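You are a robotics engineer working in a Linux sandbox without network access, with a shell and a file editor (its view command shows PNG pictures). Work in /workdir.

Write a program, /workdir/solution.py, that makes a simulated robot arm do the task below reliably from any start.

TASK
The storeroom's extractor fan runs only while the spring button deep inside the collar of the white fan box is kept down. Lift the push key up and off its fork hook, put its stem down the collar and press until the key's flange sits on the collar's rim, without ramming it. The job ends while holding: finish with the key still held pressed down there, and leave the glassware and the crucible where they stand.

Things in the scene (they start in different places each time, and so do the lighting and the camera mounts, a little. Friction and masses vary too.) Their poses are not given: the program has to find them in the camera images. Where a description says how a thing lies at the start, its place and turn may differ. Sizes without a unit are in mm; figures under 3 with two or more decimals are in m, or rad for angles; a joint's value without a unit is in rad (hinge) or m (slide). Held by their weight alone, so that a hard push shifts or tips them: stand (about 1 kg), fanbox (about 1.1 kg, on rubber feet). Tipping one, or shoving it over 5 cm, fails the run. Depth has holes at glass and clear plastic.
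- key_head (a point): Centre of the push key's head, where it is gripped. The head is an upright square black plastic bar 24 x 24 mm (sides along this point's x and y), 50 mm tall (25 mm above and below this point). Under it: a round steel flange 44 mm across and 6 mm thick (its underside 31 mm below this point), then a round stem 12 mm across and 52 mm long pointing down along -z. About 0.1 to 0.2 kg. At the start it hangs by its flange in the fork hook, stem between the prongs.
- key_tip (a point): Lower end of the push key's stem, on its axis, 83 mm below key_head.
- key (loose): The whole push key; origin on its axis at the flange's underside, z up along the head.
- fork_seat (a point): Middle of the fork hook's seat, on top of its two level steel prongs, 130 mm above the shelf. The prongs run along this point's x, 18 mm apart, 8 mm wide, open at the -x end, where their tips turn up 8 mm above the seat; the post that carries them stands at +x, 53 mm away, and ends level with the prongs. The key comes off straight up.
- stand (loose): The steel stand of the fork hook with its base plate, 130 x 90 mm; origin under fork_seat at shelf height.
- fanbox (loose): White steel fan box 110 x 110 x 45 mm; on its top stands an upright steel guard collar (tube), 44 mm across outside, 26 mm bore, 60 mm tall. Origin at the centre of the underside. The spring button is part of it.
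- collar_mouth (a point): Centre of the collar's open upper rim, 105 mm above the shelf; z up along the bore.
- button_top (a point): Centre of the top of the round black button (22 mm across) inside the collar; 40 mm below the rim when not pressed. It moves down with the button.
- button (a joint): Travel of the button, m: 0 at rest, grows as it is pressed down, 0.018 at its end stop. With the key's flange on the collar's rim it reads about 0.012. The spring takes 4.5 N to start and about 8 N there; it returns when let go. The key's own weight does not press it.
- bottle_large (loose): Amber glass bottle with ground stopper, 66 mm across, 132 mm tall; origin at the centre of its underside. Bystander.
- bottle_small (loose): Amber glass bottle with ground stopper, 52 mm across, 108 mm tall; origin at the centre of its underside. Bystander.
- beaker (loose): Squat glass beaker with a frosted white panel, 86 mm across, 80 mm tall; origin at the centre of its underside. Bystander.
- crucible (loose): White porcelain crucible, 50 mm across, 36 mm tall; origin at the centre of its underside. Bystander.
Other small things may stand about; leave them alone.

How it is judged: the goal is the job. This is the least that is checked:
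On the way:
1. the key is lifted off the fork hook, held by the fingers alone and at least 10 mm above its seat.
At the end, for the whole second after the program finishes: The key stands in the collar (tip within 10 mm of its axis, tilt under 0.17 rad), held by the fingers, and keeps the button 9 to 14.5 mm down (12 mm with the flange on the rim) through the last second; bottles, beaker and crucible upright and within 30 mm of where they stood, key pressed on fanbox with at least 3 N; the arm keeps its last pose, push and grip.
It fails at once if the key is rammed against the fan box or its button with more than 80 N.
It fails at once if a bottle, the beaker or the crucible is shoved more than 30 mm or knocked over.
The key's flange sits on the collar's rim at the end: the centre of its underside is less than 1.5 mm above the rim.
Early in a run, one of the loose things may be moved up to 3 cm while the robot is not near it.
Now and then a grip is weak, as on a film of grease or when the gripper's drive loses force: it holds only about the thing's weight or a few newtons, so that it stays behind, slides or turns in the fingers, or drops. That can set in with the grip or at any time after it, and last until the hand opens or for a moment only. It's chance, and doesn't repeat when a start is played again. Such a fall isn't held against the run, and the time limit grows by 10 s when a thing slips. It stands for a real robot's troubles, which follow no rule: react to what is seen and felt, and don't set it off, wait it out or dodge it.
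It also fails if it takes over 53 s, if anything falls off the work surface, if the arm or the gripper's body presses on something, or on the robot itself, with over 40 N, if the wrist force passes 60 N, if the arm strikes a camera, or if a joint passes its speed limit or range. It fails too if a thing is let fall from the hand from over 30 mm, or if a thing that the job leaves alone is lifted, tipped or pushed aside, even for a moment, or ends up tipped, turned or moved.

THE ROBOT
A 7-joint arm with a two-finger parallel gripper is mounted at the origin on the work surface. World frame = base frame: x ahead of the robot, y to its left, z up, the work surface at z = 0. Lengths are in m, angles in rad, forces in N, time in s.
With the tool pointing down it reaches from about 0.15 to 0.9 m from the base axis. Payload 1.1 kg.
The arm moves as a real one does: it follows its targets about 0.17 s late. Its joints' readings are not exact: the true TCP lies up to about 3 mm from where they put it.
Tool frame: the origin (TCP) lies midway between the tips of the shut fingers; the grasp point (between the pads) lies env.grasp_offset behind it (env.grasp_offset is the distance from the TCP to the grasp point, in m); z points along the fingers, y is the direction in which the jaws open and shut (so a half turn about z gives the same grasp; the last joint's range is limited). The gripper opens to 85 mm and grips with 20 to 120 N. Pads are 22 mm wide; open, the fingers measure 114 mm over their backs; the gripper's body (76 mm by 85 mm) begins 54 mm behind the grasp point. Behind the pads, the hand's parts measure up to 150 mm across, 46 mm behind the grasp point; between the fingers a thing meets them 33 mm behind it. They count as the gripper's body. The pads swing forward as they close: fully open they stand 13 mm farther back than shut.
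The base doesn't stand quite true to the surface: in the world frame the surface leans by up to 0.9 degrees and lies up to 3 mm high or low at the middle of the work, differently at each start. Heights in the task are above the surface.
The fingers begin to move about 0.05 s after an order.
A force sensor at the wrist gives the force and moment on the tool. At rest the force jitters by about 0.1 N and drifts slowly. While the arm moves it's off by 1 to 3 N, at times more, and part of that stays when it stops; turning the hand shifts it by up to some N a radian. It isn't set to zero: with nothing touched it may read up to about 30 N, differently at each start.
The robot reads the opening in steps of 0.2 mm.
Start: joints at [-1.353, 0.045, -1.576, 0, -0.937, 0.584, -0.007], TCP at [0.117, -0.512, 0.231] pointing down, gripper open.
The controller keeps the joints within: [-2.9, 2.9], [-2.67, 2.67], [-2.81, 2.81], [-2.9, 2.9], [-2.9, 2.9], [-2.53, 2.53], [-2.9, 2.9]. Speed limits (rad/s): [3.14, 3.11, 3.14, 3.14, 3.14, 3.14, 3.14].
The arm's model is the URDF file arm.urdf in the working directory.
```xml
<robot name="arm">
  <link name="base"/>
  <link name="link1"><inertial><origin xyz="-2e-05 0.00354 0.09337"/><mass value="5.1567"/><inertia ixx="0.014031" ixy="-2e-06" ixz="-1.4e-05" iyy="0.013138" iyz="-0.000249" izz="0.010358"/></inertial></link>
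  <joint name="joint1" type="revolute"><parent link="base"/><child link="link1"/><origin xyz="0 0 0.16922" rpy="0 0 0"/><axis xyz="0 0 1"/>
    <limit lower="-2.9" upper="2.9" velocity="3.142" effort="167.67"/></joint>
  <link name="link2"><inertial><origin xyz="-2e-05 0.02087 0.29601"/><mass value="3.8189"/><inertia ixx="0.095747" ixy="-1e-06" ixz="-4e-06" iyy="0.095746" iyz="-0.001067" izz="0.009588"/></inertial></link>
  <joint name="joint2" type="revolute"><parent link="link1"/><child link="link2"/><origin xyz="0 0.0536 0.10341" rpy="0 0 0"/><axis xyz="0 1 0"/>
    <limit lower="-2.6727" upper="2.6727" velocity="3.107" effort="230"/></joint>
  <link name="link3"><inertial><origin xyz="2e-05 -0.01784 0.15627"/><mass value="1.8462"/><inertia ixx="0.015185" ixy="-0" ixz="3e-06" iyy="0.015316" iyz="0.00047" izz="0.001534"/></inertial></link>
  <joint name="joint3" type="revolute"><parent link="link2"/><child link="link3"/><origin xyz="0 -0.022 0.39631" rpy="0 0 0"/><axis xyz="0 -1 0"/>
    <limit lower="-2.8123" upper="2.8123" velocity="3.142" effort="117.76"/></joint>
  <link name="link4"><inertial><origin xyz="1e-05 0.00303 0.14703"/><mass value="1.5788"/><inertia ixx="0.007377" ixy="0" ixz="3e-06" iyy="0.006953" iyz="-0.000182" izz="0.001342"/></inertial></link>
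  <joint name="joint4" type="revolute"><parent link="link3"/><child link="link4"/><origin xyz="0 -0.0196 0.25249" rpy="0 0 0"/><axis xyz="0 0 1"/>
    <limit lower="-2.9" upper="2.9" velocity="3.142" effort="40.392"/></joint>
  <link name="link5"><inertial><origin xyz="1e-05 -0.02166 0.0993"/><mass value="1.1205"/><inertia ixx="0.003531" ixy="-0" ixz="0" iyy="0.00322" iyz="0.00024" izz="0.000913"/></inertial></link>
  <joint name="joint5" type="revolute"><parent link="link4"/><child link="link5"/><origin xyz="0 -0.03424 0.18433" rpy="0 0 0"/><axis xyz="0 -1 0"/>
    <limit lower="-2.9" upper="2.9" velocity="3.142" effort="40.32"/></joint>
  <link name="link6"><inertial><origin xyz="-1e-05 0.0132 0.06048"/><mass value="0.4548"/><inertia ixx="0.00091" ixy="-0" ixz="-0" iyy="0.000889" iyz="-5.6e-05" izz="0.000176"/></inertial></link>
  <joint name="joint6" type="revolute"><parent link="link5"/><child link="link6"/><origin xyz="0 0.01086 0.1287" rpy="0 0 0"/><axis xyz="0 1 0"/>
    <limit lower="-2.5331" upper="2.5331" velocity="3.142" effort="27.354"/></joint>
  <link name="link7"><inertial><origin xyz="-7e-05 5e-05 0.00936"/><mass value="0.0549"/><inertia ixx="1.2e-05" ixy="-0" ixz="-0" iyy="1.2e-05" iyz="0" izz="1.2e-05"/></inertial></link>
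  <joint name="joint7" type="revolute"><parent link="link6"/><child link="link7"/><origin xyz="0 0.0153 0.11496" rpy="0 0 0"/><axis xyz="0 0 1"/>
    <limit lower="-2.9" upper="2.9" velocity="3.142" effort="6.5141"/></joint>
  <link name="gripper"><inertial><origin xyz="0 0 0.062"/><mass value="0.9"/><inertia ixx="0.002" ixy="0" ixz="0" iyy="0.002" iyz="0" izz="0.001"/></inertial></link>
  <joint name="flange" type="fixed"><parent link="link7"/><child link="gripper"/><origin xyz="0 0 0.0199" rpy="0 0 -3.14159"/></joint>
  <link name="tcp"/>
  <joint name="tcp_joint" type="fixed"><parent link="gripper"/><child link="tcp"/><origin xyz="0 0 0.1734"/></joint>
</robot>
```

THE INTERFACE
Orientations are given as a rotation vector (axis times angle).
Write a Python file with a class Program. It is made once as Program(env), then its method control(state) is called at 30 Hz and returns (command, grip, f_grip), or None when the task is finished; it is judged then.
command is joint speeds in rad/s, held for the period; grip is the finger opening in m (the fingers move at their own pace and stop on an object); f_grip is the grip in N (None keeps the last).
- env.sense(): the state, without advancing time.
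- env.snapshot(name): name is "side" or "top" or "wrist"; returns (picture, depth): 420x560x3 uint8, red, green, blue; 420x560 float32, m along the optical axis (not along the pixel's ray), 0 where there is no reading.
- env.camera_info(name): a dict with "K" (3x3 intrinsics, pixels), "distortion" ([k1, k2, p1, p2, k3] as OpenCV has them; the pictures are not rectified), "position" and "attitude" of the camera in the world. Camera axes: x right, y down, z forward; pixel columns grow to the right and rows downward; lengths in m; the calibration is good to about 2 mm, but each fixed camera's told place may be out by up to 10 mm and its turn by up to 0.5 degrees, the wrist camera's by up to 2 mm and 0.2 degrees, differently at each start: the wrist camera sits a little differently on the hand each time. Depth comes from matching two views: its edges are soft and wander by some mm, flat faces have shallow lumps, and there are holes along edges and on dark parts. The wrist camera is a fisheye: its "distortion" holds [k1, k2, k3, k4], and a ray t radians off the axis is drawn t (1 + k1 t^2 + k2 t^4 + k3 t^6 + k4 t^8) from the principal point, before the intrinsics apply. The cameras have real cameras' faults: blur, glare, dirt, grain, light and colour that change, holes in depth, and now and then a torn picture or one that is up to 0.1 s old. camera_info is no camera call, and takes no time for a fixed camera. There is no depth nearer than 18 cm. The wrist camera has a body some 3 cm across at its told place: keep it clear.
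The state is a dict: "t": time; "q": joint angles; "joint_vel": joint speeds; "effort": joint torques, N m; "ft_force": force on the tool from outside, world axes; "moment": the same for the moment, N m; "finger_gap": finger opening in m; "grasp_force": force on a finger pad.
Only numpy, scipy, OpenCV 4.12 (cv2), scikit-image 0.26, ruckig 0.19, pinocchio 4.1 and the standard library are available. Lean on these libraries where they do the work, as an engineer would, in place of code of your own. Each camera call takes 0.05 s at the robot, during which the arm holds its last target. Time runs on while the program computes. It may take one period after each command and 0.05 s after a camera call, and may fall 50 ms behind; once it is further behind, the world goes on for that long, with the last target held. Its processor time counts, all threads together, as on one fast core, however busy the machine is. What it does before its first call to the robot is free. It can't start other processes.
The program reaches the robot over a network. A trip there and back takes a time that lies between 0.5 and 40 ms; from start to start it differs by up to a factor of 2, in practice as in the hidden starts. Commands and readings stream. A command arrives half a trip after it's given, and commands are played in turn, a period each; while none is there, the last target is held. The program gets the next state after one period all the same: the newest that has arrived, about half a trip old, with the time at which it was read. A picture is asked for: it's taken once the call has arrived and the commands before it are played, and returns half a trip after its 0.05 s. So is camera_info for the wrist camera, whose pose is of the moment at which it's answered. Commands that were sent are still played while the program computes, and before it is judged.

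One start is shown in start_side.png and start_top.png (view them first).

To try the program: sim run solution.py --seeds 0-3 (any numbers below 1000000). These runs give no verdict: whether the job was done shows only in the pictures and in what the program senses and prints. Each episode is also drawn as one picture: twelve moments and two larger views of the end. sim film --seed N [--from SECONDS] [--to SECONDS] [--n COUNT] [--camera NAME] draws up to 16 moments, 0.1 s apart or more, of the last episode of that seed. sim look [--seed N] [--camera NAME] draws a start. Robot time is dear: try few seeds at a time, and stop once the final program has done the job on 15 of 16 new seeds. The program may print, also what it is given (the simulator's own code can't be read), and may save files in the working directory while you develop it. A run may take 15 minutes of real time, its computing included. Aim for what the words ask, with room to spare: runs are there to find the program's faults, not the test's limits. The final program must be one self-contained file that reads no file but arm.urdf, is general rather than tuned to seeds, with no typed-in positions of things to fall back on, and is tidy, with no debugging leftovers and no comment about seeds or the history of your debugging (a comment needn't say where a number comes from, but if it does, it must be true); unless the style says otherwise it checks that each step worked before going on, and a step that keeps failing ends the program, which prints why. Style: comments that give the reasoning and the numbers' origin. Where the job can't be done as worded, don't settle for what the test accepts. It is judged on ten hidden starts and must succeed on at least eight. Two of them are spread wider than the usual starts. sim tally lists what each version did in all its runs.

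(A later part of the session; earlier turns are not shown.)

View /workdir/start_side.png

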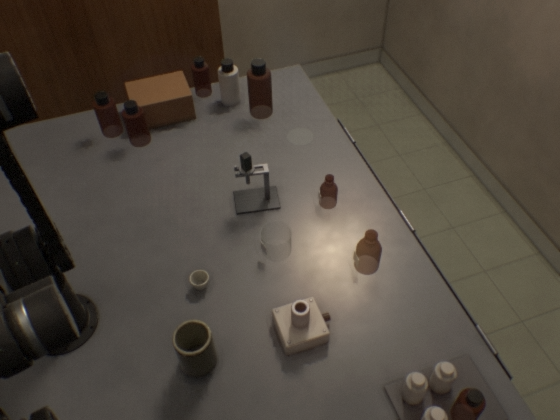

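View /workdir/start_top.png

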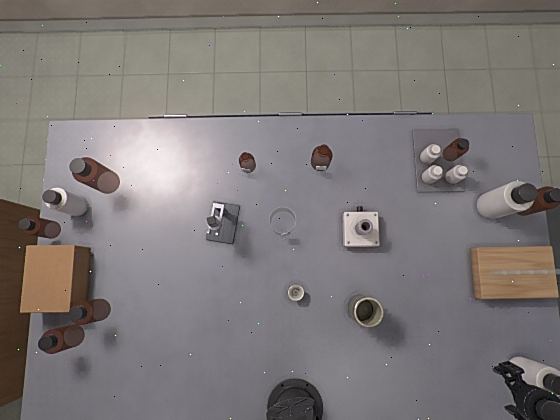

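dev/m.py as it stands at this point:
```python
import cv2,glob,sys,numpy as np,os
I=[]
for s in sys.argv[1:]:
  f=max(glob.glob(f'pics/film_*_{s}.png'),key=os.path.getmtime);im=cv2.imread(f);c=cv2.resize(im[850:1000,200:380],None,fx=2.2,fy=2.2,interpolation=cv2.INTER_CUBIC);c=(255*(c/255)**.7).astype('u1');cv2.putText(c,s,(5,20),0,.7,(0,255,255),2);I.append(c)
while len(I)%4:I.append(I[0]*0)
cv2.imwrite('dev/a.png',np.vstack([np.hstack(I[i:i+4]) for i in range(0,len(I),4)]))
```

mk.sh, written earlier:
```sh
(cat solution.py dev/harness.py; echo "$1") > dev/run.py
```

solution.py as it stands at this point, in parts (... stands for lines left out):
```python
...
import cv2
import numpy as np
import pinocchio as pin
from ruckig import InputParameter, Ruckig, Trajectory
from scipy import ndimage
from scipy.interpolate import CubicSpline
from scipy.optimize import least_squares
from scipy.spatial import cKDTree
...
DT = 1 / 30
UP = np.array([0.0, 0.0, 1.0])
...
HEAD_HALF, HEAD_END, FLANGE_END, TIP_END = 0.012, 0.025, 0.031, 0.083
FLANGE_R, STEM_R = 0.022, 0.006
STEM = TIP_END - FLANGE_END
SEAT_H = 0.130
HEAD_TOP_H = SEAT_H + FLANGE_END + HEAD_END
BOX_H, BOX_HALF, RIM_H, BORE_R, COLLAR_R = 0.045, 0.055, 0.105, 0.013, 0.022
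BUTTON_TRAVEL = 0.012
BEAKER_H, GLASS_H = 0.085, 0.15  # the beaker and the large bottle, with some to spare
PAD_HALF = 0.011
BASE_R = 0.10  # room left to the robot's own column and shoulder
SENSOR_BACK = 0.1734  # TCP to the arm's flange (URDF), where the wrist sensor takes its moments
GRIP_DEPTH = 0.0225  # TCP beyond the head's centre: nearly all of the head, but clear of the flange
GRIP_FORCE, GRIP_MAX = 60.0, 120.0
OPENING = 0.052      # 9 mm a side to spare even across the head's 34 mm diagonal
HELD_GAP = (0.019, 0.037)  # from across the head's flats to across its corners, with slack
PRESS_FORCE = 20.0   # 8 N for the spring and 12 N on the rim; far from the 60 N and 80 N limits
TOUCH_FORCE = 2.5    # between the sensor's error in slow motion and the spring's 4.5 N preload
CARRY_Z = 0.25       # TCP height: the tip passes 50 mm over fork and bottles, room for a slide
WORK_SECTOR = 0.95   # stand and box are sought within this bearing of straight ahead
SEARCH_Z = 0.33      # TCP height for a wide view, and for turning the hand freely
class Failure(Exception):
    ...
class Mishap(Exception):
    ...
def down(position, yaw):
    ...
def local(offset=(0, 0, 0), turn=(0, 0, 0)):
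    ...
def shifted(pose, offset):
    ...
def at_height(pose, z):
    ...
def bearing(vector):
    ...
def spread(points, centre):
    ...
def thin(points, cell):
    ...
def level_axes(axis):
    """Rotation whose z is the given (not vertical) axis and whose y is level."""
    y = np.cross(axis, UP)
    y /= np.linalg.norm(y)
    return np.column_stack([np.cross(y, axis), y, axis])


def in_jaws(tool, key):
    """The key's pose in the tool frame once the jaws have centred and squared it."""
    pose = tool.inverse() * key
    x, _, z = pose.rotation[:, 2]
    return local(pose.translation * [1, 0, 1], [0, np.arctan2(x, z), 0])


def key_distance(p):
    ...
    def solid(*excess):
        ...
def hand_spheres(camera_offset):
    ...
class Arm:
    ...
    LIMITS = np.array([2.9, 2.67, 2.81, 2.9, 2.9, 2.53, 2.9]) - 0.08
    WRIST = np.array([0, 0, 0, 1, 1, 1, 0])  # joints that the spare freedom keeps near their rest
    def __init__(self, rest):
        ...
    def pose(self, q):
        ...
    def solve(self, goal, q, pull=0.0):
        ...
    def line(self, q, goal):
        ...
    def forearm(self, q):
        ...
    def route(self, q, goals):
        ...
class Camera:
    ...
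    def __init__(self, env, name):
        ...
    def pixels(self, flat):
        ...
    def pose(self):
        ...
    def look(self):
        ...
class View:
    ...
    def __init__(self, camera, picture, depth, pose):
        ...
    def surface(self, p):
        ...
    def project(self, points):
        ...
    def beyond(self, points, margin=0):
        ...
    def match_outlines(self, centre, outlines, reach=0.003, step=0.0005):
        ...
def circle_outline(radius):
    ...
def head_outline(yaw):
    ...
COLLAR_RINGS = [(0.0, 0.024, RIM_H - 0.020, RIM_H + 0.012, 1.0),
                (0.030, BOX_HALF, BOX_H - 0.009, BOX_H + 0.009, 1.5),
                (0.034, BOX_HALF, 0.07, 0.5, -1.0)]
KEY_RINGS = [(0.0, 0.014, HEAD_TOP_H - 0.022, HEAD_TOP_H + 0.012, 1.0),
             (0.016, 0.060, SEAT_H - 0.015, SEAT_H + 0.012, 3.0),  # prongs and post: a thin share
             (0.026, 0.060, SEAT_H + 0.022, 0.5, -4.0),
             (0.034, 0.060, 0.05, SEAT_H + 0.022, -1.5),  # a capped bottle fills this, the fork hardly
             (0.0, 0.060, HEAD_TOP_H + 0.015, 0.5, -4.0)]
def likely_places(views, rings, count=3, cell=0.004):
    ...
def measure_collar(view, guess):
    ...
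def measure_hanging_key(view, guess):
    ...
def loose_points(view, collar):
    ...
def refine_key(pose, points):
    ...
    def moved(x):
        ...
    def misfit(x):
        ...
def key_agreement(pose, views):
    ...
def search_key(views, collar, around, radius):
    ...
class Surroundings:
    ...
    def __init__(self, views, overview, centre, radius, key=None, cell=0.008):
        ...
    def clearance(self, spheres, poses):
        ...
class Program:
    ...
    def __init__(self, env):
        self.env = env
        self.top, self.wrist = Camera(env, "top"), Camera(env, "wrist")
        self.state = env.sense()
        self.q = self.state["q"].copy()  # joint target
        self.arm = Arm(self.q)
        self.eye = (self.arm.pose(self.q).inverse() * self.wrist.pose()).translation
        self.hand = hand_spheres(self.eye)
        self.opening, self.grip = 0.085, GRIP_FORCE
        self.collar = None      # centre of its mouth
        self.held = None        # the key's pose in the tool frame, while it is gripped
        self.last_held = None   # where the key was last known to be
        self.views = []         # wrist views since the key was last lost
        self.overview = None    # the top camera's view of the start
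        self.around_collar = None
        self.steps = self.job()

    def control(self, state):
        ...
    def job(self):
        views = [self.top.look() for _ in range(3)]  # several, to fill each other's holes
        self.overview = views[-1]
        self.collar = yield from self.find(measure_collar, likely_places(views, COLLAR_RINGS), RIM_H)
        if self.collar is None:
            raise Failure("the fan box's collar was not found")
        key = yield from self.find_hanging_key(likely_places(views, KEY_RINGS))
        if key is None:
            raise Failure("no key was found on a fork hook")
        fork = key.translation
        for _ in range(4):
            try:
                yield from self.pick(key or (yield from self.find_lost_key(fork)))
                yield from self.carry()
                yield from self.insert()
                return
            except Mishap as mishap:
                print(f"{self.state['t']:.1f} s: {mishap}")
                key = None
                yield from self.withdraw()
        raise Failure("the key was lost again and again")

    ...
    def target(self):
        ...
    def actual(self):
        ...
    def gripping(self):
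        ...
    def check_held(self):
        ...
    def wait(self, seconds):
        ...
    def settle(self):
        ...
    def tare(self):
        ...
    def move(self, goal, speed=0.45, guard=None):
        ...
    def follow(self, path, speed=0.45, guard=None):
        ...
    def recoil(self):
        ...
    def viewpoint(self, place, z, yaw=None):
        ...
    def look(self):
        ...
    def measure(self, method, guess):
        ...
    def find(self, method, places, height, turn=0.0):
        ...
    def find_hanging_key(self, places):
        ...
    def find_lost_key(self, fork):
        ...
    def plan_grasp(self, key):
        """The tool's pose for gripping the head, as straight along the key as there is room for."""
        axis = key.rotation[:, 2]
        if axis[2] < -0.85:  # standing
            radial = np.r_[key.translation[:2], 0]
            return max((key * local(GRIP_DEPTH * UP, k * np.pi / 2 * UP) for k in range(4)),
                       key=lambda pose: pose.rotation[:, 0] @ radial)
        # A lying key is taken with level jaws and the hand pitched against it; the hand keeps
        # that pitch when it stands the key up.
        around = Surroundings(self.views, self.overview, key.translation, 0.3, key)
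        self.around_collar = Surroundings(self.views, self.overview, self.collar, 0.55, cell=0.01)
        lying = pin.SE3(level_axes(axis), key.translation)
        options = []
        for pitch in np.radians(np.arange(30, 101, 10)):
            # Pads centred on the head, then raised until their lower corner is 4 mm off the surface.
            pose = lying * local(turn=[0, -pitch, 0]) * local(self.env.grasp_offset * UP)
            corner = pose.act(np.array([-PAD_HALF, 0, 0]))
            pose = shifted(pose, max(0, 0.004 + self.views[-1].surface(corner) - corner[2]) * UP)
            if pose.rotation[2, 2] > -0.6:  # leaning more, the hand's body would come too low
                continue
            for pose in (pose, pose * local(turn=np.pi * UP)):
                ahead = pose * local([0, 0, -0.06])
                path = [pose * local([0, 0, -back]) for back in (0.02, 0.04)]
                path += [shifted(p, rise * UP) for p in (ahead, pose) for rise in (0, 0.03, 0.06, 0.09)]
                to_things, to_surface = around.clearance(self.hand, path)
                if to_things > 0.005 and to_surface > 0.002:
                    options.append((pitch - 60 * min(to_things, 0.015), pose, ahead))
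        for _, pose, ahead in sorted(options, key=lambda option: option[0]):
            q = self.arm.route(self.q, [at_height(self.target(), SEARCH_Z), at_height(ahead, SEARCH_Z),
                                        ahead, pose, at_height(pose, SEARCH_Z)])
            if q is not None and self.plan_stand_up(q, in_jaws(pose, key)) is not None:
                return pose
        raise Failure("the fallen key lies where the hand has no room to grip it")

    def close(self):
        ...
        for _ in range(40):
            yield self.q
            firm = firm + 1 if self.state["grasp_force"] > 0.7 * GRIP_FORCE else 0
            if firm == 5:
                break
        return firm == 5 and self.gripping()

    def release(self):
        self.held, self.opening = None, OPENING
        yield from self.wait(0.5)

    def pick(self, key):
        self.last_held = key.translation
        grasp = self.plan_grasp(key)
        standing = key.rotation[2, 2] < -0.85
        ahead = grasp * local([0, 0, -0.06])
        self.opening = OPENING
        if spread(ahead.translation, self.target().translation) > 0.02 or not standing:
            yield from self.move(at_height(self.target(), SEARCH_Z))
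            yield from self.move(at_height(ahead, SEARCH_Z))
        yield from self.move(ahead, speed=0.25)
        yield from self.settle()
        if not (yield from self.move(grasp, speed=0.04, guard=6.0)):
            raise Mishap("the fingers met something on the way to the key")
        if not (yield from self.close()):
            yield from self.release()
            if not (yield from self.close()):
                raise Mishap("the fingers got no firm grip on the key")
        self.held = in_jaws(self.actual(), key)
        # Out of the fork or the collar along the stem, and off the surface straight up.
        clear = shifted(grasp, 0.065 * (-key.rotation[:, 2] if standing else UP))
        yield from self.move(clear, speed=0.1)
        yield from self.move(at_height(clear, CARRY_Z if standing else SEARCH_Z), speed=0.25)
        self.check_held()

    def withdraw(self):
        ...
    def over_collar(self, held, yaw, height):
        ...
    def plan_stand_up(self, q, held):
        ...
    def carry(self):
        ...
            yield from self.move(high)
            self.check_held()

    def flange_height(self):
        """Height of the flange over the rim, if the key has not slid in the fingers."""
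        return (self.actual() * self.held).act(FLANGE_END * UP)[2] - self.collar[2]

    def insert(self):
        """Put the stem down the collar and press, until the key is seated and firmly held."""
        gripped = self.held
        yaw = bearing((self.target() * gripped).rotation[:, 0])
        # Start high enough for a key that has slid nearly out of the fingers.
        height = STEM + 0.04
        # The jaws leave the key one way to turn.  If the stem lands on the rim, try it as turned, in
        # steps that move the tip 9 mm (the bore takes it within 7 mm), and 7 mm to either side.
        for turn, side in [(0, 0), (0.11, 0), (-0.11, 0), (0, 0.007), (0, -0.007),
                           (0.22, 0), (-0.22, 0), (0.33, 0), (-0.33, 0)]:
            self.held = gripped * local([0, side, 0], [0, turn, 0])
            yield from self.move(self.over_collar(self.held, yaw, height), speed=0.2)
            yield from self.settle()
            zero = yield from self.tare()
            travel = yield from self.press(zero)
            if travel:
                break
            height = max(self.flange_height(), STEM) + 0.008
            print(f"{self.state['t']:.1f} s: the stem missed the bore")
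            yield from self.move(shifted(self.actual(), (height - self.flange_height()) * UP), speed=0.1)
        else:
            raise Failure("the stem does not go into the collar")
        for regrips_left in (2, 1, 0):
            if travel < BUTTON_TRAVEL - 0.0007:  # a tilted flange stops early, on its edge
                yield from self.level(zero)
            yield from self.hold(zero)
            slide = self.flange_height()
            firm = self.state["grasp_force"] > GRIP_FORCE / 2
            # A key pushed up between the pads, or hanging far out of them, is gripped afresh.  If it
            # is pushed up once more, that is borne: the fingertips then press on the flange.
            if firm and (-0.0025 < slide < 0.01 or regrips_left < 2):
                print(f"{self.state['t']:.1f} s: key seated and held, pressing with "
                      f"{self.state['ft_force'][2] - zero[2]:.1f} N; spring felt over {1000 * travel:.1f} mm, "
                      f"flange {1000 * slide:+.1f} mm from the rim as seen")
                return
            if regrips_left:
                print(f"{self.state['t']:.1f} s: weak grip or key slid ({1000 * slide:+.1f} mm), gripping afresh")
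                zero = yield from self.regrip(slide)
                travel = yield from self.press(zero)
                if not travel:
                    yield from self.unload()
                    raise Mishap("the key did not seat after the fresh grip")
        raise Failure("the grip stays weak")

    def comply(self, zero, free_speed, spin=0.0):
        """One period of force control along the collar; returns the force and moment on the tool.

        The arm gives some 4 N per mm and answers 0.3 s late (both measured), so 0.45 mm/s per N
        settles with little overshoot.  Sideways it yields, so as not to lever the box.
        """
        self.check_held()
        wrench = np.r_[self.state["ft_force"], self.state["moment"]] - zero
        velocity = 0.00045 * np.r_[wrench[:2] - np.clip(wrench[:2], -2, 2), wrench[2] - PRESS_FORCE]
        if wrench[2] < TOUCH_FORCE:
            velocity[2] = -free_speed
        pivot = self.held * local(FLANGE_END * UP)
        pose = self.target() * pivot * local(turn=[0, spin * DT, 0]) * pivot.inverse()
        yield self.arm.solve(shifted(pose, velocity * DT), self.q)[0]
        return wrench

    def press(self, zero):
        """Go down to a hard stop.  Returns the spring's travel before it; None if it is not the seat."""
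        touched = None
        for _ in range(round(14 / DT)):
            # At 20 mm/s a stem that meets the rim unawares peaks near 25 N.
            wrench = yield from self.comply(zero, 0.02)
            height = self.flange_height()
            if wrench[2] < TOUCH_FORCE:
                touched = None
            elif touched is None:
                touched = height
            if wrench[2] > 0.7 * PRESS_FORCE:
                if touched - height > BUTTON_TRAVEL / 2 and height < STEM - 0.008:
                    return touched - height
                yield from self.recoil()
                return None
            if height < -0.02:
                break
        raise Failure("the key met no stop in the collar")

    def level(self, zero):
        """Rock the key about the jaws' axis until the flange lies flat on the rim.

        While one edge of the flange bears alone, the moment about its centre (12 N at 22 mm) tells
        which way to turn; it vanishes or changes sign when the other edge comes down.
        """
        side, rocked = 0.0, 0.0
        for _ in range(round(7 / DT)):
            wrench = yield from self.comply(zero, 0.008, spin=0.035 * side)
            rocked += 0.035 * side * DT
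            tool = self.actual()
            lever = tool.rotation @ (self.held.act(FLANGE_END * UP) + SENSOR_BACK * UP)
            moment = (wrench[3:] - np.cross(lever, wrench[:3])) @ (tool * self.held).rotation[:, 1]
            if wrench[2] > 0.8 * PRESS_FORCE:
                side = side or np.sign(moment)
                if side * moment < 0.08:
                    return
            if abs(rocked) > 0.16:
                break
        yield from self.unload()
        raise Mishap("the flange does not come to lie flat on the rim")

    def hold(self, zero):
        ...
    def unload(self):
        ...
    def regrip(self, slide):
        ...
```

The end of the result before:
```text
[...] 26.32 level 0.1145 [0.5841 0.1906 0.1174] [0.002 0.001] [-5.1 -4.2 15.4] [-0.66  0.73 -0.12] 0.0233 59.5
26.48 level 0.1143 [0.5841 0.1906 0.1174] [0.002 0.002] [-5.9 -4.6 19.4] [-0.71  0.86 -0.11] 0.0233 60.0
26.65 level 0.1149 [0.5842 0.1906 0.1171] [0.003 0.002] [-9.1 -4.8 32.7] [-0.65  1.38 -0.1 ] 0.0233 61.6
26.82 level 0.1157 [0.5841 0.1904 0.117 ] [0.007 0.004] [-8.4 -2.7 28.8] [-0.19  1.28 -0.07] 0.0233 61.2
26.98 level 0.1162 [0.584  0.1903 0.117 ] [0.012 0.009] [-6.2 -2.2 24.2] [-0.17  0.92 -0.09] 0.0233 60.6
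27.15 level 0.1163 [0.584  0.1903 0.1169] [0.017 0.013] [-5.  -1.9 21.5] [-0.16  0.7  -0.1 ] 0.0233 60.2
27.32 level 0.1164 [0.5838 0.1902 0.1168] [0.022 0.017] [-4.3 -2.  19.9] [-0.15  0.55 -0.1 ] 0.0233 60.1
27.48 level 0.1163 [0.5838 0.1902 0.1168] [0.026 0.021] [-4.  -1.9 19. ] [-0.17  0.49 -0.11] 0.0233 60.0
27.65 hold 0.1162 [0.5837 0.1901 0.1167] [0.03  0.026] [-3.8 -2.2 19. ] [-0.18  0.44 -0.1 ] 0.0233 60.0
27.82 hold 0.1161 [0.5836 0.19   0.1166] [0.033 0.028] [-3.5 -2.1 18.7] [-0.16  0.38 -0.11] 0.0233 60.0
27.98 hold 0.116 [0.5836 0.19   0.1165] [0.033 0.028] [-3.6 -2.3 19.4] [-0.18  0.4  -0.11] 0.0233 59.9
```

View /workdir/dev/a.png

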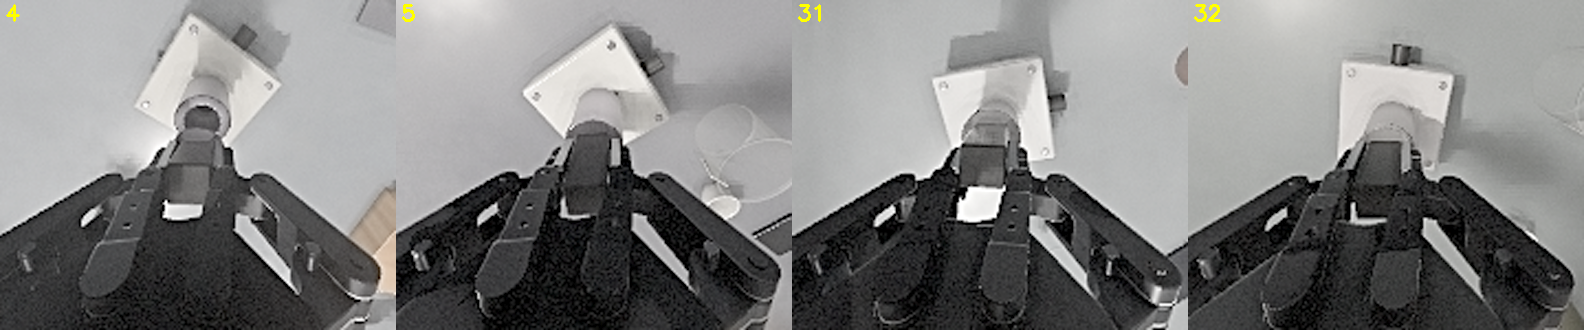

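```bash
cd /workdir; python3 - <<'E'
s=open('solution.py').read()
a=s.index("    def insert(");b=s.index("        for regrips_left in")
s=s[:a]+'''    def insert(self):
        """Put the stem down the collar and press, until the key is seated and firmly held."""
        yaw = bearing((self.target() * self.held).rotation[:, 0])
        height = STEM + 0.04  # high enough for a key that has slid nearly out of the fingers
        for _ in range(5):
            yield from self.move(self.over_collar(self.held, yaw, height), speed=0.2)
            yield from self.settle()
            zero = yield from self.tare()
            travel = yield from self.press(zero)
            if travel:
                break
            print(f"{self.state['t']:.1f} s: the stem missed the bore")
            self.correct_hold(self.wrench(zero))
            yield from self.recoil()
            height = max(self.flange_height(), STEM) + 0.01
            yield from self.move(shifted(self.actual(), (height - self.flange_height()) * UP), speed=0.1)
        else:
            raise Failure("the stem does not go into the collar")
'''+s[b:]
s=s.replace("""            if travel < BUTTON_TRAVEL - 0.0007:  # a tilted flange stops early, on its edge
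""","""            if abs(travel - BUTTON_TRAVEL) > 0.0007:  # a tilted flange stops early; a slide can hide that
""")
s=s.replace('''    def comply(self''','''    def wrench(self, zero):
        return np.r_[self.state["ft_force"], self.state["moment"]] - zero

    def moment_about(self, point, wrench):
        lever = point - self.actual().act(-SENSOR_BACK * UP)
        return wrench[3:] - np.cross(lever, wrench[:3])

    def correct_hold(self, wrench):
        """After the stem has met the collar, work out from the contact how the key sits in the hand."""
        key = self.actual() * self.held
        if wrench[2] > np.linalg.norm(wrench[:2]):
            # On the rim: the moment tells where, and that part of the tip belongs in the bore.
            mx, my, _ = self.moment_about(np.r_[key.act(TIP_END * UP)[:2], self.collar[2]], wrench)
            offset = np.array([-my, mx, 0]) / wrench[2]
        else:
            # Rubbing on a wall: taken for the bore's, which pushes the stem back toward the middle.
            offset = -BORE_R / 2 * np.r_[wrench[:2], 0] / np.linalg.norm(wrench[:2])
        size = np.linalg.norm(offset)
        x, y, _ = key.rotation.T @ offset * np.clip(size, STEM_R, COLLAR_R) / size
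        # Between the jaws the key can only have turned; an error across them is one of position.
        self.held = self.held * local([0, y, 0], [0, x / TIP_END, 0])

    def comply(self''')
s=s.replace('''        wrench = np.r_[self.state["ft_force"], self.state["moment"]] - zero
        velocity''','''        wrench = self.wrench(zero)
        velocity''')
a=s.index("    def press(");b=s.index("    def level(")
s=s[:a]+'''    def press(self, zero):
        """Go down to a stop.  Returns the spring's travel before it, or None if it is not the seat."""
        felt = []  # heights and forces since the touch
        for _ in range(round(14 / DT)):
            # At 20 mm/s a stem that meets the rim unawares peaks under 30 N.
            wrench = yield from self.comply(zero, 0.02)
            height = self.flange_height()
            felt = felt + [(height, wrench[2])] if wrench[2] > TOUCH_FORCE else []
            if np.linalg.norm(wrench[:2]) > max(4.5, wrench[2]):  # the stem rubs on a wall
                return None
            if wrench[2] > 0.7 * PRESS_FORCE:
                # Only the spring gives way for some mm under 5.5 to 8 N this far down.
                sprung = max(h for h, force in felt if force > 5.5) - height
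                return felt[0][0] - height if sprung > 0.003 and height < STEM - 0.008 else None
            if height < -0.02:
                break
        raise Failure("the key met no stop in the collar")

'''+s[b:]
s=s.replace("""            tool = self.actual()
            lever = tool.rotation @ (self.held.act(FLANGE_END * UP) + SENSOR_BACK * UP)
            moment = (wrench[3:] - np.cross(lever, wrench[:3])) @ (tool * self.held).rotation[:, 1]
""","""            key = self.actual() * self.held
            moment = self.moment_about(key.act(FLANGE_END * UP), wrench) @ key.rotation[:, 1]
""")
open('solution.py','w').write(s)
E
sh dev/mk.sh "INJECT=lambda s:s.phase=='press' and s.flange_height()<.085; INJ_T=.4"; sim run dev/run.py --seeds 31,32 | grep -v drawn
sh dev/mk.sh "
_pg=_P.plan_grasp
_P.plan_grasp=lambda s,k:_pg(s,k)*local([0,0,-GRIP_DEPTH])*local(turn=[0,.2*np.sign(k.translation[1]),0])*local([0,0,.020])
in_jaws=lambda t,k:local([0,0,-.020])"; sim run dev/run.py --seeds 4,5 | grep -v drawn; python3 dev/m.py 4 5 31 32
```

View /workdir/dev/a.png

```text
seed 31: ran (47.6 s, 0.62 s of it while the program computed)
  peaks (forces smoothed over 0.04 s; joint_speed as a share of its limit): {'wrist_N': 25.41, 'joint_speed': 0.39}
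  printed:
    7.2 pick (array([ 0.5808, -0.19  ,  0.1585]), array([ 0.,  0., -1.]))
    12.3 carry 
    14.3 insert 
    15.8 press 
    inject 16.4
    17.0 s: the key slipped out of the fingers
    17.0 withdraw 
    19.9 find_lost_key 
    27.6 pick (array([0.568 , 0.2068, 0.1435]), array([ 0.25, -0.28, -0.93]))
    35.2 carry 
    36.7 insert 
    38.2 press 
    44.2 level 
    44.3 hold 
    46.3 s: key seated and held, pressing with 20.4 N; spring felt over 11.1 mm, flange +0.8 mm from the rim as seen
    /workdir/dev/r_18045996.pkl
seed 32: ran (44.57 s, 0.64 s of it while the program computed)
  peaks (forces smoothed over 0.04 s; joint_speed as a share of its limit): {'wrist_N': 31.09, 'joint_speed': 0.44}
  printed:
    6.8 pick (array([ 0.591 , -0.1412,  0.1618]), array([ 0.,  0., -1.]))
    11.9 carry 
    13.9 insert 
    15.5 press 
    inject 16.1
    16.7 s: the key slipped out of the fingers
    16.7 withdraw 
    19.3 find_lost_key 
    24.9 pick (array([0.5125, 0.1824, 0.1448]), array([-0.29, -0.2 , -0.94]))
    32.5 carry 
    34.2 insert 
    35.7 press 
    41.4 level 
    42.8 hold 
    43.2 s: key seated and held, pressing with 19.7 N; spring felt over 11.0 mm, flange +4.3 mm from the rim as seen
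    /workdir/dev/r_18045933.pkl
2 run
seed 4: ran (27.58 s, 0.13 s of it while the program computed)
  peaks (forces smoothed over 0.04 s; joint_speed as a share of its limit): {'wrist_N': 26.46, 'joint_speed': 0.36}
  printed:
    6.7 pick (array([0.6872, 0.2021, 0.1601]), array([ 0.,  0., -1.]))
    11.9 carry 
    14.4 insert 
    15.9 press 
    18.5 s: the stem missed the bore
    20.3 press 
    24.7 level 
    25.8 hold 
    26.3 s: key seated and held, pressing with 19.7 N; spring felt over 10.9 mm, flange +0.8 mm from the rim as seen
    /workdir/dev/r_18067501.pkl
seed 5: ran (27.66 s, 0.13 s of it while the program computed)
  peaks (forces smoothed over 0.04 s; joint_speed as a share of its limit): {'wrist_N': 30.7, 'joint_speed': 0.42}
  printed:
    6.7 pick (array([ 0.4071, -0.2542,  0.153 ]), array([ 0.,  0., -1.]))
    11.8 carry 
    13.9 insert 
    15.3 press 
    17.6 s: the stem missed the bore
    19.2 press 
    23.4 level 
    25.9 hold 
    26.4 s: key seated and held, pressing with 19.4 N; spring felt over 9.8 mm, flange +1.2 mm from the rim as seen
    /workdir/dev/r_18067465.pkl
2 run
```

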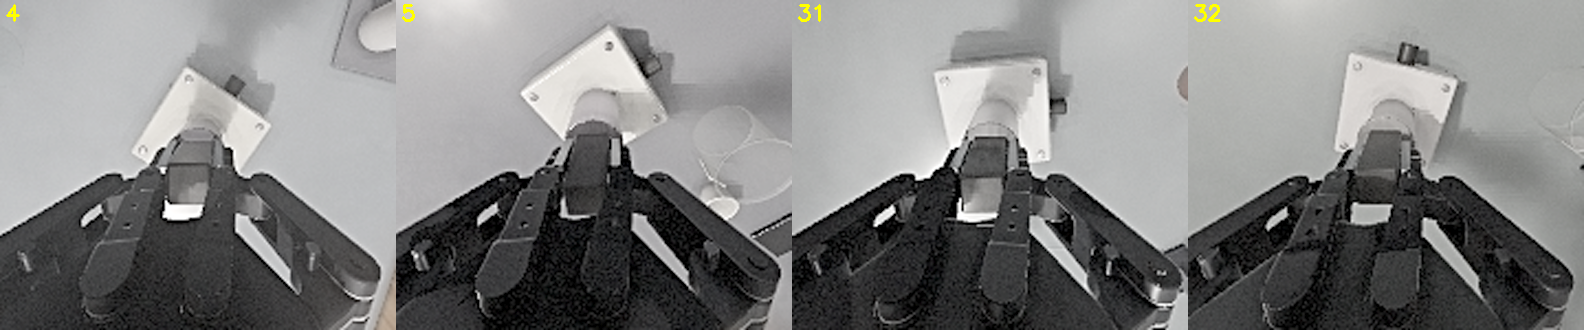

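```bash
cd /workdir; python3 - <<'E'
s=open('solution.py').read()
a=s.index("        firm = 0\n");b=s.index("    def release(")
s=s[:a]+'''        yield from self.wait(0.3)  # until the order has arrived and the fingers are under way
        gaps = []
        while len(gaps) < 6 or (np.ptp(gaps[-6:]) > 0.0005 and len(gaps) < 60):
            yield self.q
            gaps.append(self.state["finger_gap"])
        return self.gripping() and self.state["grasp_force"] > 0.7 * GRIP_FORCE

'''+s[b:]
s=s.replace("""                yield from self.pick(key or (yield from self.find_lost_key(fork)))
""","""                if key is None:
                    key = yield from self.find_lost_key(fork)
                yield from self.pick(key)
""")
s=s.replace("""        if axis[2] < -0.85:  # standing
""","""        if is_standing(key):
""").replace("standing = key.rotation[2, 2] < -0.85","standing = is_standing(key)")
s=s.replace('''def in_jaws(''','''def is_standing(key):
    """Whether the key is in the fork or the collar, where it leans 0.4 rad at most, or lies."""
    return key.rotation[2, 2] < -0.85


def in_jaws(''')
s=s.replace("        self.around_collar = None\n","        self.around_collar = None  # obstacles there, mapped only for a key picked up lying\n")
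s=s.replace("""            for pose in (pose, pose * local(turn=np.pi * UP)):
                ahead = pose * local([0, 0, -0.06])
                path = [pose * local([0, 0, -back]) for back in (0.02, 0.04)]
                path += [shifted(p, rise * UP) for p in (ahead, pose) for""","""            for grasp in (pose, pose * local(turn=np.pi * UP)):
                ahead = grasp * local([0, 0, -0.06])
                path = [grasp * local([0, 0, -back]) for back in (0.02, 0.04)]
                path += [shifted(p, rise * UP) for p in (ahead, grasp) for""").replace("""                    options.append((pitch - 60 * min(to_things, 0.015), pose, ahead))""","""                    # Little pitch is good, and so is room, up to 15 mm.
                    options.append((pitch - 60 * min(to_things, 0.015), grasp, ahead))""")
s=s.replace("""        if not (yield from self.close()):
            yield from self.release()
""","""        if not (yield from self.close()):
            print(f"{self.state['t']:.1f} s: weak grip, closing again")
            yield from self.release()
""")
s=s.replace("        yield from self.close()\n        self.held = held","        yield from self.close()  # the press that follows tests this grip\n        self.held = held")
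open('solution.py','w').write(s)
E
sed -n '/^class Program/,$p' solution.py; awk 'length>115' solution.py
```

```bash
cd /workdir; sim run solution.py --seeds 1000-1007 | grep -v -e drawn -e printed
```

```text
class Program:
    """The steps are generators that yield one joint target per control period."""

    def __init__(self, env):
        self.env = env
        self.top, self.wrist = Camera(env, "top"), Camera(env, "wrist")
        self.state = env.sense()
        self.q = self.state["q"].copy()  # joint target
        self.arm = Arm(self.q)
        self.eye = (self.arm.pose(self.q).inverse() * self.wrist.pose()).translation
        self.hand = hand_spheres(self.eye)
        self.opening, self.grip = 0.085, GRIP_FORCE
        self.collar = None      # centre of its mouth
        self.held = None        # the key's pose in the tool frame, while it is gripped
        self.last_held = None   # where the key was last known to be
        self.views = []         # wrist views since the key was last lost
        self.overview = None    # the top camera's view of the start
        self.around_collar = None  # obstacles there, mapped only for a key picked up lying
        self.steps = self.job()

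    def control(self, state):
        self.state = state
        if self.held is not None and self.gripping():
            self.last_held = self.actual().translation
            if state["grasp_force"] < GRIP_FORCE / 2:  # the drive is fading: ask for all it has
                self.grip = GRIP_MAX
        try:
            target = next(self.steps)
        except StopIteration:
            return None
        except Failure as failure:
            print("Giving up:", failure)
            return None
        speeds, self.q = (target - self.q) / DT, target
        return speeds, self.opening, self.grip

    def job(self):
        views = [self.top.look() for _ in range(3)]  # several, to fill each other's holes
        self.overview = views[-1]
        self.collar = yield from self.find(measure_collar, likely_places(views, COLLAR_RINGS), RIM_H)
        if self.collar is None:
            raise Failure("the fan box's collar was not found")
        key = yield from self.find_hanging_key(likely_places(views, KEY_RINGS))
        if key is None:
            raise Failure("no key was found on a fork hook")
        fork = key.translation
        for _ in range(4):
            try:
                if key is None:
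                    key = yield from self.find_lost_key(fork)
                yield from self.pick(key)
                yield from self.carry()
                yield from self.insert()
                return
            except Mishap as mishap:
                print(f"{self.state['t']:.1f} s: {mishap}")
                key = None
                yield from self.withdraw()
        raise Failure("the key was lost again and again")

    # -- moving and feeling

    def target(self):
        return self.arm.pose(self.q)

    def actual(self):
        return self.arm.pose(self.state["q"])

    def gripping(self):
        return HELD_GAP[0] < self.state["finger_gap"] < HELD_GAP[1]

    def check_held(self):
        if not self.gripping():
            raise Mishap("the key slipped out of the fingers")

    def wait(self, seconds):
        for _ in range(round(seconds / DT)):
            yield self.q

    def settle(self):
        """Wait out the arm's lag, and the 0.1 s by which a picture may be old."""
        yield from self.wait(0.3)
        for _ in range(20):
            if abs(self.state["joint_vel"]).max() < 0.015:
                break
            yield self.q
        yield from self.wait(0.1)

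    def tare(self):
        """Mean force and moment at rest."""
        readings = []
        for _ in range(5):
            yield self.q
            readings.append(np.r_[self.state["ft_force"], self.state["moment"]])
        return np.mean(readings, 0)

    def move(self, goal, speed=0.45, guard=None):
        """Move straight to a pose."""
        path = self.arm.line(self.q, goal)
        if path is None:
            raise Failure(f"the arm cannot reach {goal.translation.round(3)}")
        return (yield from self.follow(path, speed, guard))

    def follow(self, path, speed=0.45, guard=None):
        """Run through joint waypoints.  With a guard, stop and return False if the force grows by it."""
        distance = np.linalg.norm(self.arm.pose(path[-1]).translation - self.target().translation)
        swing = abs(np.diff(path, axis=0)).max() * (len(path) - 1)
        # Progress runs from 0 to 1; the tool's and the busiest joint's limits both bound it.
        rate = 1 / np.maximum(distance / np.array([speed, 1.0, 6.0]), swing / np.array([1.4, 3.0, 18.0]) + 1e-4)
        spec, profile = InputParameter(1), Trajectory(1)
        spec.target_position = [1.0]
        spec.max_velocity, spec.max_acceleration, spec.max_jerk = rate[:, None]
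        Ruckig(1).calculate(spec, profile)
        spline = CubicSpline(np.linspace(0, 1, len(path)), path)
        before = self.state["ft_force"]
        for t in np.arange(DT, profile.duration + 0.25 * bool(guard) + DT, DT):  # guard the lag too
            if guard and np.linalg.norm(self.state["ft_force"] - before) > guard:
                yield from self.recoil()
                return False
            yield spline(profile.at_time(min(t, profile.duration))[0][0])
        return True

    def recoil(self):
        """Take the target back to where the arm is, so that its lag is not driven into the contact."""
        yield from np.linspace(self.q, self.state["q"], 4)[1:]

    # -- finding

    def viewpoint(self, place, z, yaw=None):
        """Upright hand pose with the wrist camera straight over a place."""
        pose = down([place[0], place[1], z], bearing(place) if yaw is None else yaw)
        return pose * local([-self.eye[0], -self.eye[1], 0])

    def look(self):
        view = self.wrist.look()
        self.views.append(view)
        return view

    def measure(self, method, guess):
        """A measurement on which two pictures in a row agree: neither torn, nor the thing on the move."""
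        yield from self.settle()
        last = None
        for _ in range(4):
            found = method(self.look(), guess)
            if found is not None and last is not None and np.linalg.norm((found - last)[:3]) < 0.0015:
                found[:3] = (found[:3] + last[:3]) / 2
                return found
            last = found
            yield from self.wait(0.1)
        return None

    def find(self, method, places, height, turn=0.0):
        """Measure a thing at the first of the places that shows it, with the hand turned from radial."""
        z = max(height + 0.09, CARRY_Z)  # camera 0.23 m or more over it: depth begins at 0.18 m
        for place in places:
            for aside in ([0, 0, 0], [-0.025, 0.02, -0.02]):  # a second viewpoint moves the glare
                pose = self.viewpoint(place, z, bearing(place) + turn) * local(aside)
                if self.arm.line(self.q, pose) is None:
                    continue
                yield from self.move(pose)
                found = yield from self.measure(method, place)
                if found is not None:
                    return found
        return None

    def find_hanging_key(self, places):
        """Pose of the key on its hook, or None."""
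        found = yield from self.find(measure_hanging_key, places, HEAD_TOP_H)
        for _ in range(3):
            if found is None:
                break
            # Of the head's four sides take the one that turns the hand least.  Look again from right
            # over the key with the hand so turned, in case the stand has been moved meanwhile.
            radial = bearing(found)
            yaw = radial + (found[3] - radial + np.pi / 4) % (np.pi / 2) - np.pi / 4
            yield from self.move(down(found[:3] + 0.055 * UP, yaw))
            last, found = found, (yield from self.measure(measure_hanging_key, found))
            if found is None:
                found = yield from self.find(measure_hanging_key, [last], HEAD_TOP_H)
            elif np.linalg.norm((found - last)[:3]) < 0.005:
                return down(found[:3] - HEAD_END * UP, yaw)
        return None

    def find_lost_key(self, fork):
        """Pose of a key that has stayed behind or fallen."""
        if spread(self.last_held, fork) < 0.03:
            key = yield from self.find_hanging_key([fork])
            if key is not None:
                return key
        self.views = []
        collar = yield from self.find(measure_collar, [self.collar], RIM_H)
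        if collar is not None:  # else the key hides it, and the last measurement stands
            self.collar = collar
        for place in (self.last_held, self.collar, fork):
            # The wrist depth ends some 25 degrees to the right and 30 to the rear: stand off that way.
            yield from self.move(self.viewpoint(place, SEARCH_Z) * local([-0.04, 0.1, 0]))
            yield from self.settle()
            key, agreement = search_key([self.look()], self.collar, place, 0.3)
            if agreement < 0.3:
                continue
            # Two close views from either side show more of the key, and of the room around it.
            middle = key.act(0.02 * UP)
            for aside in ([-0.05, 0.11, 0], [0.02, -0.03, 0]):
                yield from self.move(self.viewpoint(middle, max(middle[2] + 0.12, 0.22)) * local(aside))
                yield from self.settle()
                self.look()
            key, agreement = search_key(self.views[-2:], self.collar, middle, 0.09)
            if agreement > 0.45:
                return key
        raise Failure("the fallen key was not found")

    # -- gripping

    def plan_grasp(self, key):
        """The tool's pose for gripping the head, as straight along the key as there is room for."""
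        axis = key.rotation[:, 2]
        if is_standing(key):
            radial = np.r_[key.translation[:2], 0]
            return max((key * local(GRIP_DEPTH * UP, k * np.pi / 2 * UP) for k in range(4)),
                       key=lambda pose: pose.rotation[:, 0] @ radial)
        # A lying key is taken with level jaws and the hand pitched against it; the hand keeps
        # that pitch when it stands the key up.
        around = Surroundings(self.views, self.overview, key.translation, 0.3, key)
        self.around_collar = Surroundings(self.views, self.overview, self.collar, 0.55, cell=0.01)
        lying = pin.SE3(level_axes(axis), key.translation)
        options = []
        for pitch in np.radians(np.arange(30, 101, 10)):
            # Pads centred on the head, then raised until their lower corner is 4 mm off the surface.
            pose = lying * local(turn=[0, -pitch, 0]) * local(self.env.grasp_offset * UP)
            corner = pose.act(np.array([-PAD_HALF, 0, 0]))
            pose = shifted(pose, max(0, 0.004 + self.views[-1].surface(corner) - corner[2]) * UP)
            if pose.rotation[2, 2] > -0.6:  # leaning more, the hand's body would come too low
                continue
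            for grasp in (pose, pose * local(turn=np.pi * UP)):
                ahead = grasp * local([0, 0, -0.06])
                path = [grasp * local([0, 0, -back]) for back in (0.02, 0.04)]
                path += [shifted(p, rise * UP) for p in (ahead, grasp) for rise in (0, 0.03, 0.06, 0.09)]
                to_things, to_surface = around.clearance(self.hand, path)
                if to_things > 0.005 and to_surface > 0.002:
                    # Little pitch is good, and so is room, up to 15 mm.
                    options.append((pitch - 60 * min(to_things, 0.015), grasp, ahead))
        for _, pose, ahead in sorted(options, key=lambda option: option[0]):
            q = self.arm.route(self.q, [at_height(self.target(), SEARCH_Z), at_height(ahead, SEARCH_Z),
                                        ahead, pose, at_height(pose, SEARCH_Z)])
            if q is not None and self.plan_stand_up(q, in_jaws(pose, key)) is not None:
                return pose
        raise Failure("the fallen key lies where the hand has no room to grip it")

    def close(self):
        """Shut the fingers on the head; True if they hold it with their proper force."""
        self.opening, self.grip = 0.0, GRIP_FORCE
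        yield from self.wait(0.3)  # until the order has arrived and the fingers are under way
        gaps = []
        while len(gaps) < 6 or (np.ptp(gaps[-6:]) > 0.0005 and len(gaps) < 60):
            yield self.q
            gaps.append(self.state["finger_gap"])
        return self.gripping() and self.state["grasp_force"] > 0.7 * GRIP_FORCE

    def release(self):
        self.held, self.opening = None, OPENING
        yield from self.wait(0.5)

    def pick(self, key):
        self.last_held = key.translation
        grasp = self.plan_grasp(key)
        standing = is_standing(key)
        ahead = grasp * local([0, 0, -0.06])
        self.opening = OPENING
        if spread(ahead.translation, self.target().translation) > 0.02 or not standing:
            yield from self.move(at_height(self.target(), SEARCH_Z))
            yield from self.move(at_height(ahead, SEARCH_Z))
        yield from self.move(ahead, speed=0.25)
        yield from self.settle()
        if not (yield from self.move(grasp, speed=0.04, guard=6.0)):
            raise Mishap("the fingers met something on the way to the key")
        if not (yield from self.close()):
            print(f"{self.state['t']:.1f} s: weak grip, closing again")
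            yield from self.release()
            if not (yield from self.close()):
                raise Mishap("the fingers got no firm grip on the key")
        self.held = in_jaws(self.actual(), key)
        # Out of the fork or the collar along the stem, and off the surface straight up.
        clear = shifted(grasp, 0.065 * (-key.rotation[:, 2] if standing else UP))
        yield from self.move(clear, speed=0.1)
        yield from self.move(at_height(clear, CARRY_Z if standing else SEARCH_Z), speed=0.25)
        self.check_held()

    def withdraw(self):
        """Take the empty hand back along its fingers, up, and upright."""
        yield from self.release()
        if self.target().translation[2] < CARRY_Z - 0.01:
            yield from self.move(self.target() * local([0, 0, -0.06]), speed=0.15)
        pose = self.target()
        z = CARRY_Z + 0.03 if pose.rotation[2, 2] < -0.95 else SEARCH_Z
        yield from self.move(at_height(pose, z), speed=0.25)
        # Going by the joints also unwinds a wrist that was turned far round.
        upright = self.arm.route(self.arm.rest, [self.viewpoint(pose.translation, z)])
        if upright is not None:
            yield from self.follow(np.array([self.q, upright]))

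    # -- carrying and pressing

    def over_collar(self, held, yaw, height):
        """Tool pose that stands the key on the collar's axis with its flange at a height over the rim."""
        return down(self.collar + (height + FLANGE_END) * UP, yaw) * held.inverse()

    def plan_stand_up(self, q, held):
        """For a key held askew: the pose over the collar that leaves the leaning hand most room."""
        body = self.hand[self.hand[:, 3] > 0.01]
        options = []
        for yaw in np.arange(24) * np.pi / 12:
            seated = self.over_collar(held, yaw, 0)
            room, to_surface = self.around_collar.clearance(body, [seated, shifted(seated, 0.06 * UP)])
            high = at_height(seated, SEARCH_Z)
            end = self.arm.route(q, [high, seated]) if room > 0.008 and to_surface > 0.015 else None
            if (end is not None and (abs(end) < Arm.LIMITS - 0.15).all()
                    and min(self.around_collar.clearance(self.arm.forearm(end), [local()])) > 0.01):
                options.append((abs(end - self.arm.rest)[3:6].sum() - 100 * min(room, 0.02), high))
        return min(options, key=lambda option: option[0])[1] if options else None

    def carry(self):
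        """Bring the key over the collar."""
        if self.held.rotation[2, 2] > 0.99:
            # The box is measured afresh, since things may be moved early on.  With the camera
            # straight over it the key does not hide it.
            pose = self.target()
            turn = bearing(pose.rotation[:, 0]) - bearing(pose.translation)
            collar = yield from self.find(measure_collar, [self.collar], RIM_H, turn)
            self.check_held()
            if collar is None:
                raise Failure("the collar is no longer where it was seen")
            self.collar = collar
        else:
            high = self.plan_stand_up(self.q, self.held)
            if high is None:
                raise Failure("the hand has no room to stand the key in the collar")
            yield from self.move(high)
            self.check_held()

    def flange_height(self):
        """Height of the flange over the rim, if the key has not slid in the fingers."""
        return (self.actual() * self.held).act(FLANGE_END * UP)[2] - self.collar[2]

    def insert(self):
        """Put the stem down the collar and press, until the key is seated and firmly held."""
        yaw = bearing((self.target() * self.held).rotation[:, 0])
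        height = STEM + 0.04  # high enough for a key that has slid nearly out of the fingers
        for _ in range(5):
            yield from self.move(self.over_collar(self.held, yaw, height), speed=0.2)
            yield from self.settle()
            zero = yield from self.tare()
            travel = yield from self.press(zero)
            if travel:
                break
            print(f"{self.state['t']:.1f} s: the stem missed the bore")
            self.correct_hold(self.wrench(zero))
            yield from self.recoil()
            height = max(self.flange_height(), STEM) + 0.01
            yield from self.move(shifted(self.actual(), (height - self.flange_height()) * UP), speed=0.1)
        else:
            raise Failure("the stem does not go into the collar")
        for regrips_left in (2, 1, 0):
            if abs(travel - BUTTON_TRAVEL) > 0.0007:  # a tilted flange stops early; a slide can hide that
                yield from self.level(zero)
            yield from self.hold(zero)
            slide = self.flange_height()
            firm = self.state["grasp_force"] > GRIP_FORCE / 2
            # A key pushed up between the pads, or hanging far out of them, is gripped afresh.  If it
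            # is pushed up once more, that is borne: the fingertips then press on the flange.
            if firm and (-0.0025 < slide < 0.01 or regrips_left < 2):
                print(f"{self.state['t']:.1f} s: key seated and held, pressing with "
                      f"{self.state['ft_force'][2] - zero[2]:.1f} N; spring felt over {1000 * travel:.1f} mm, "
                      f"flange {1000 * slide:+.1f} mm from the rim as seen")
                return
            if regrips_left:
                print(f"{self.state['t']:.1f} s: weak grip or key slid ({1000 * slide:+.1f} mm), gripping afresh")
                zero = yield from self.regrip(slide)
                travel = yield from self.press(zero)
                if not travel:
                    yield from self.unload()
                    raise Mishap("the key did not seat after the fresh grip")
        raise Failure("the grip stays weak")

    def wrench(self, zero):
        return np.r_[self.state["ft_force"], self.state["moment"]] - zero

    def moment_about(self, point, wrench):
        lever = point - self.actual().act(-SENSOR_BACK * UP)
        return wrench[3:] - np.cross(lever, wrench[:3])

    def correct_hold(self, wrench):
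        """After the stem has met the collar, work out from the contact how the key sits in the hand."""
        key = self.actual() * self.held
        if wrench[2] > np.linalg.norm(wrench[:2]):
            # On the rim: the moment tells where, and that part of the tip belongs in the bore.
            mx, my, _ = self.moment_about(np.r_[key.act(TIP_END * UP)[:2], self.collar[2]], wrench)
            offset = np.array([-my, mx, 0]) / wrench[2]
        else:
            # Rubbing on a wall: taken for the bore's, which pushes the stem back toward the middle.
            offset = -BORE_R / 2 * np.r_[wrench[:2], 0] / np.linalg.norm(wrench[:2])
        size = np.linalg.norm(offset)
        x, y, _ = key.rotation.T @ offset * np.clip(size, STEM_R, COLLAR_R) / size
        # Between the jaws the key can only have turned; an error across them is one of position.
        self.held = self.held * local([0, y, 0], [0, x / TIP_END, 0])

    def comply(self, zero, free_speed, spin=0.0):
        """One period of force control along the collar; returns the force and moment on the tool.

        The arm gives some 4 N per mm and answers 0.3 s late (both measured), so 0.45 mm/s per N
        settles with little overshoot.  Sideways it yields, so as not to lever the box.
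        """
        self.check_held()
        wrench = self.wrench(zero)
        velocity = 0.00045 * np.r_[wrench[:2] - np.clip(wrench[:2], -2, 2), wrench[2] - PRESS_FORCE]
        if wrench[2] < TOUCH_FORCE:
            velocity[2] = -free_speed
        pivot = self.held * local(FLANGE_END * UP)
        pose = self.target() * pivot * local(turn=[0, spin * DT, 0]) * pivot.inverse()
        yield self.arm.solve(shifted(pose, velocity * DT), self.q)[0]
        return wrench

    def press(self, zero):
        """Go down to a stop.  Returns the spring's travel before it, or None if it is not the seat."""
        felt = []  # heights and forces since the touch
        for _ in range(round(14 / DT)):
            # At 20 mm/s a stem that meets the rim unawares peaks under 30 N.
            wrench = yield from self.comply(zero, 0.02)
            height = self.flange_height()
            felt = felt + [(height, wrench[2])] if wrench[2] > TOUCH_FORCE else []
            if np.linalg.norm(wrench[:2]) > max(4.5, wrench[2]):  # the stem rubs on a wall
                return None
            if wrench[2] > 0.7 * PRESS_FORCE:
                # Only the spring gives way for some mm under 5.5 to 8 N this far down.
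                sprung = max(h for h, force in felt if force > 5.5) - height
                return felt[0][0] - height if sprung > 0.003 and height < STEM - 0.008 else None
            if height < -0.02:
                break
        raise Failure("the key met no stop in the collar")

    def level(self, zero):
        """Rock the key about the jaws' axis until the flange lies flat on the rim.

        While one edge of the flange bears alone, the moment about its centre (12 N at 22 mm) tells
        which way to turn; it vanishes or changes sign when the other edge comes down.
        """
        side, rocked = 0.0, 0.0
        for _ in range(round(7 / DT)):
            wrench = yield from self.comply(zero, 0.008, spin=0.035 * side)
            rocked += 0.035 * side * DT
            key = self.actual() * self.held
            moment = self.moment_about(key.act(FLANGE_END * UP), wrench) @ key.rotation[:, 1]
            if wrench[2] > 0.8 * PRESS_FORCE:
                side = side or np.sign(moment)
                if side * moment < 0.08:
                    return
            if abs(rocked) > 0.16:
                break
        yield from self.unload()
        raise Mishap("the flange does not come to lie flat on the rim")

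    def hold(self, zero):
        """Keep pressing until force and height have been steady for half a second."""
        heights = []
        for _ in range(round(6 / DT)):
            wrench = yield from self.comply(zero, 0.008)
            heights = heights + [self.flange_height()] if abs(wrench[2] - PRESS_FORCE) < 3 else []
            if len(heights) >= 15 and np.ptp(heights[-15:]) < 0.0004:
                return
        raise Failure("the press does not become steady")

    def unload(self):
        """Let the button come up, so that the spring does not throw the key when the fingers open."""
        yield from self.move(shifted(self.actual(), (BUTTON_TRAVEL + 0.0005) * UP), speed=0.03)
        yield from self.settle()

    def regrip(self, slide):
        """Stand the key on the button, on its flat tip, and grip it anew at the proper depth."""
        held = self.held
        yield from self.unload()
        yield from self.release()
        yield from self.move(shifted(self.target(), -slide * UP), speed=0.05)
        yield from self.settle()
        zero = yield from self.tare()
        yield from self.close()  # the press that follows tests this grip
        self.held = held
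        return zero
```

```text
seed 1000: ran (24.29 s, 0.23 s of it while the program computed)
  peaks (forces smoothed over 0.04 s; joint_speed as a share of its limit): {'wrist_N': 27.65, 'joint_speed': 0.37}
    23.0 s: key seated and held, pressing with 20.5 N; spring felt over 11.2 mm, flange +0.0 mm from the rim as seen
seed 1001: ran (23.0 s, 0.2 s of it while the program computed)
  peaks (forces smoothed over 0.04 s; joint_speed as a share of its limit): {'wrist_N': 29.56, 'joint_speed': 0.35}
    21.7 s: key seated and held, pressing with 20.0 N; spring felt over 11.0 mm, flange +0.1 mm from the rim as seen
seed 1002: ran (23.88 s, 0.2 s of it while the program computed)
  peaks (forces smoothed over 0.04 s; joint_speed as a share of its limit): {'wrist_N': 22.07, 'joint_speed': 0.4}
    22.6 s: key seated and held, pressing with 22.5 N; spring felt over 11.5 mm, flange +0.3 mm from the rim as seen
seed 1003: ran (23.24 s, 0.21 s of it while the program computed)
  peaks (forces smoothed over 0.04 s; joint_speed as a share of its limit): {'wrist_N': 30.52, 'joint_speed': 0.36}
    21.9 s: key seated and held, pressing with 20.1 N; spring felt over 11.1 mm, flange +0.3 mm from the rim as seen
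seed 1004: ran (23.25 s, 0.15 s of it while the program computed)
  peaks (forces smoothed over 0.04 s; joint_speed as a share of its limit): {'wrist_N': 20.92, 'joint_speed': 0.34}
    21.9 s: key seated and held, pressing with 21.3 N; spring felt over 11.2 mm, flange +0.0 mm from the rim as seen
seed 1005: ran (22.76 s, 0.15 s of it while the program computed)
  peaks (forces smoothed over 0.04 s; joint_speed as a share of its limit): {'wrist_N': 23.54, 'joint_speed': 0.32}
    21.4 s: key seated and held, pressing with 23.1 N; spring felt over 11.4 mm, flange +0.3 mm from the rim as seen
seed 1006: ran (23.25 s, 0.17 s of it while the program computed)
  peaks (forces smoothed over 0.04 s; joint_speed as a share of its limit): {'wrist_N': 23.86, 'joint_speed': 0.44}
    21.9 s: key seated and held, pressing with 20.1 N; spring felt over 11.0 mm, flange +0.8 mm from the rim as seen
seed 1007: ran (24.43 s, 0.21 s of it while the program computed)
  peaks (forces smoothed over 0.04 s; joint_speed as a share of its limit): {'wrist_N': 27.9, 'joint_speed': 0.43}
    23.1 s: key seated and held, pressing with 20.5 N; spring felt over 11.3 mm, flange +0.4 mm from the rim as seen
8 run
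```

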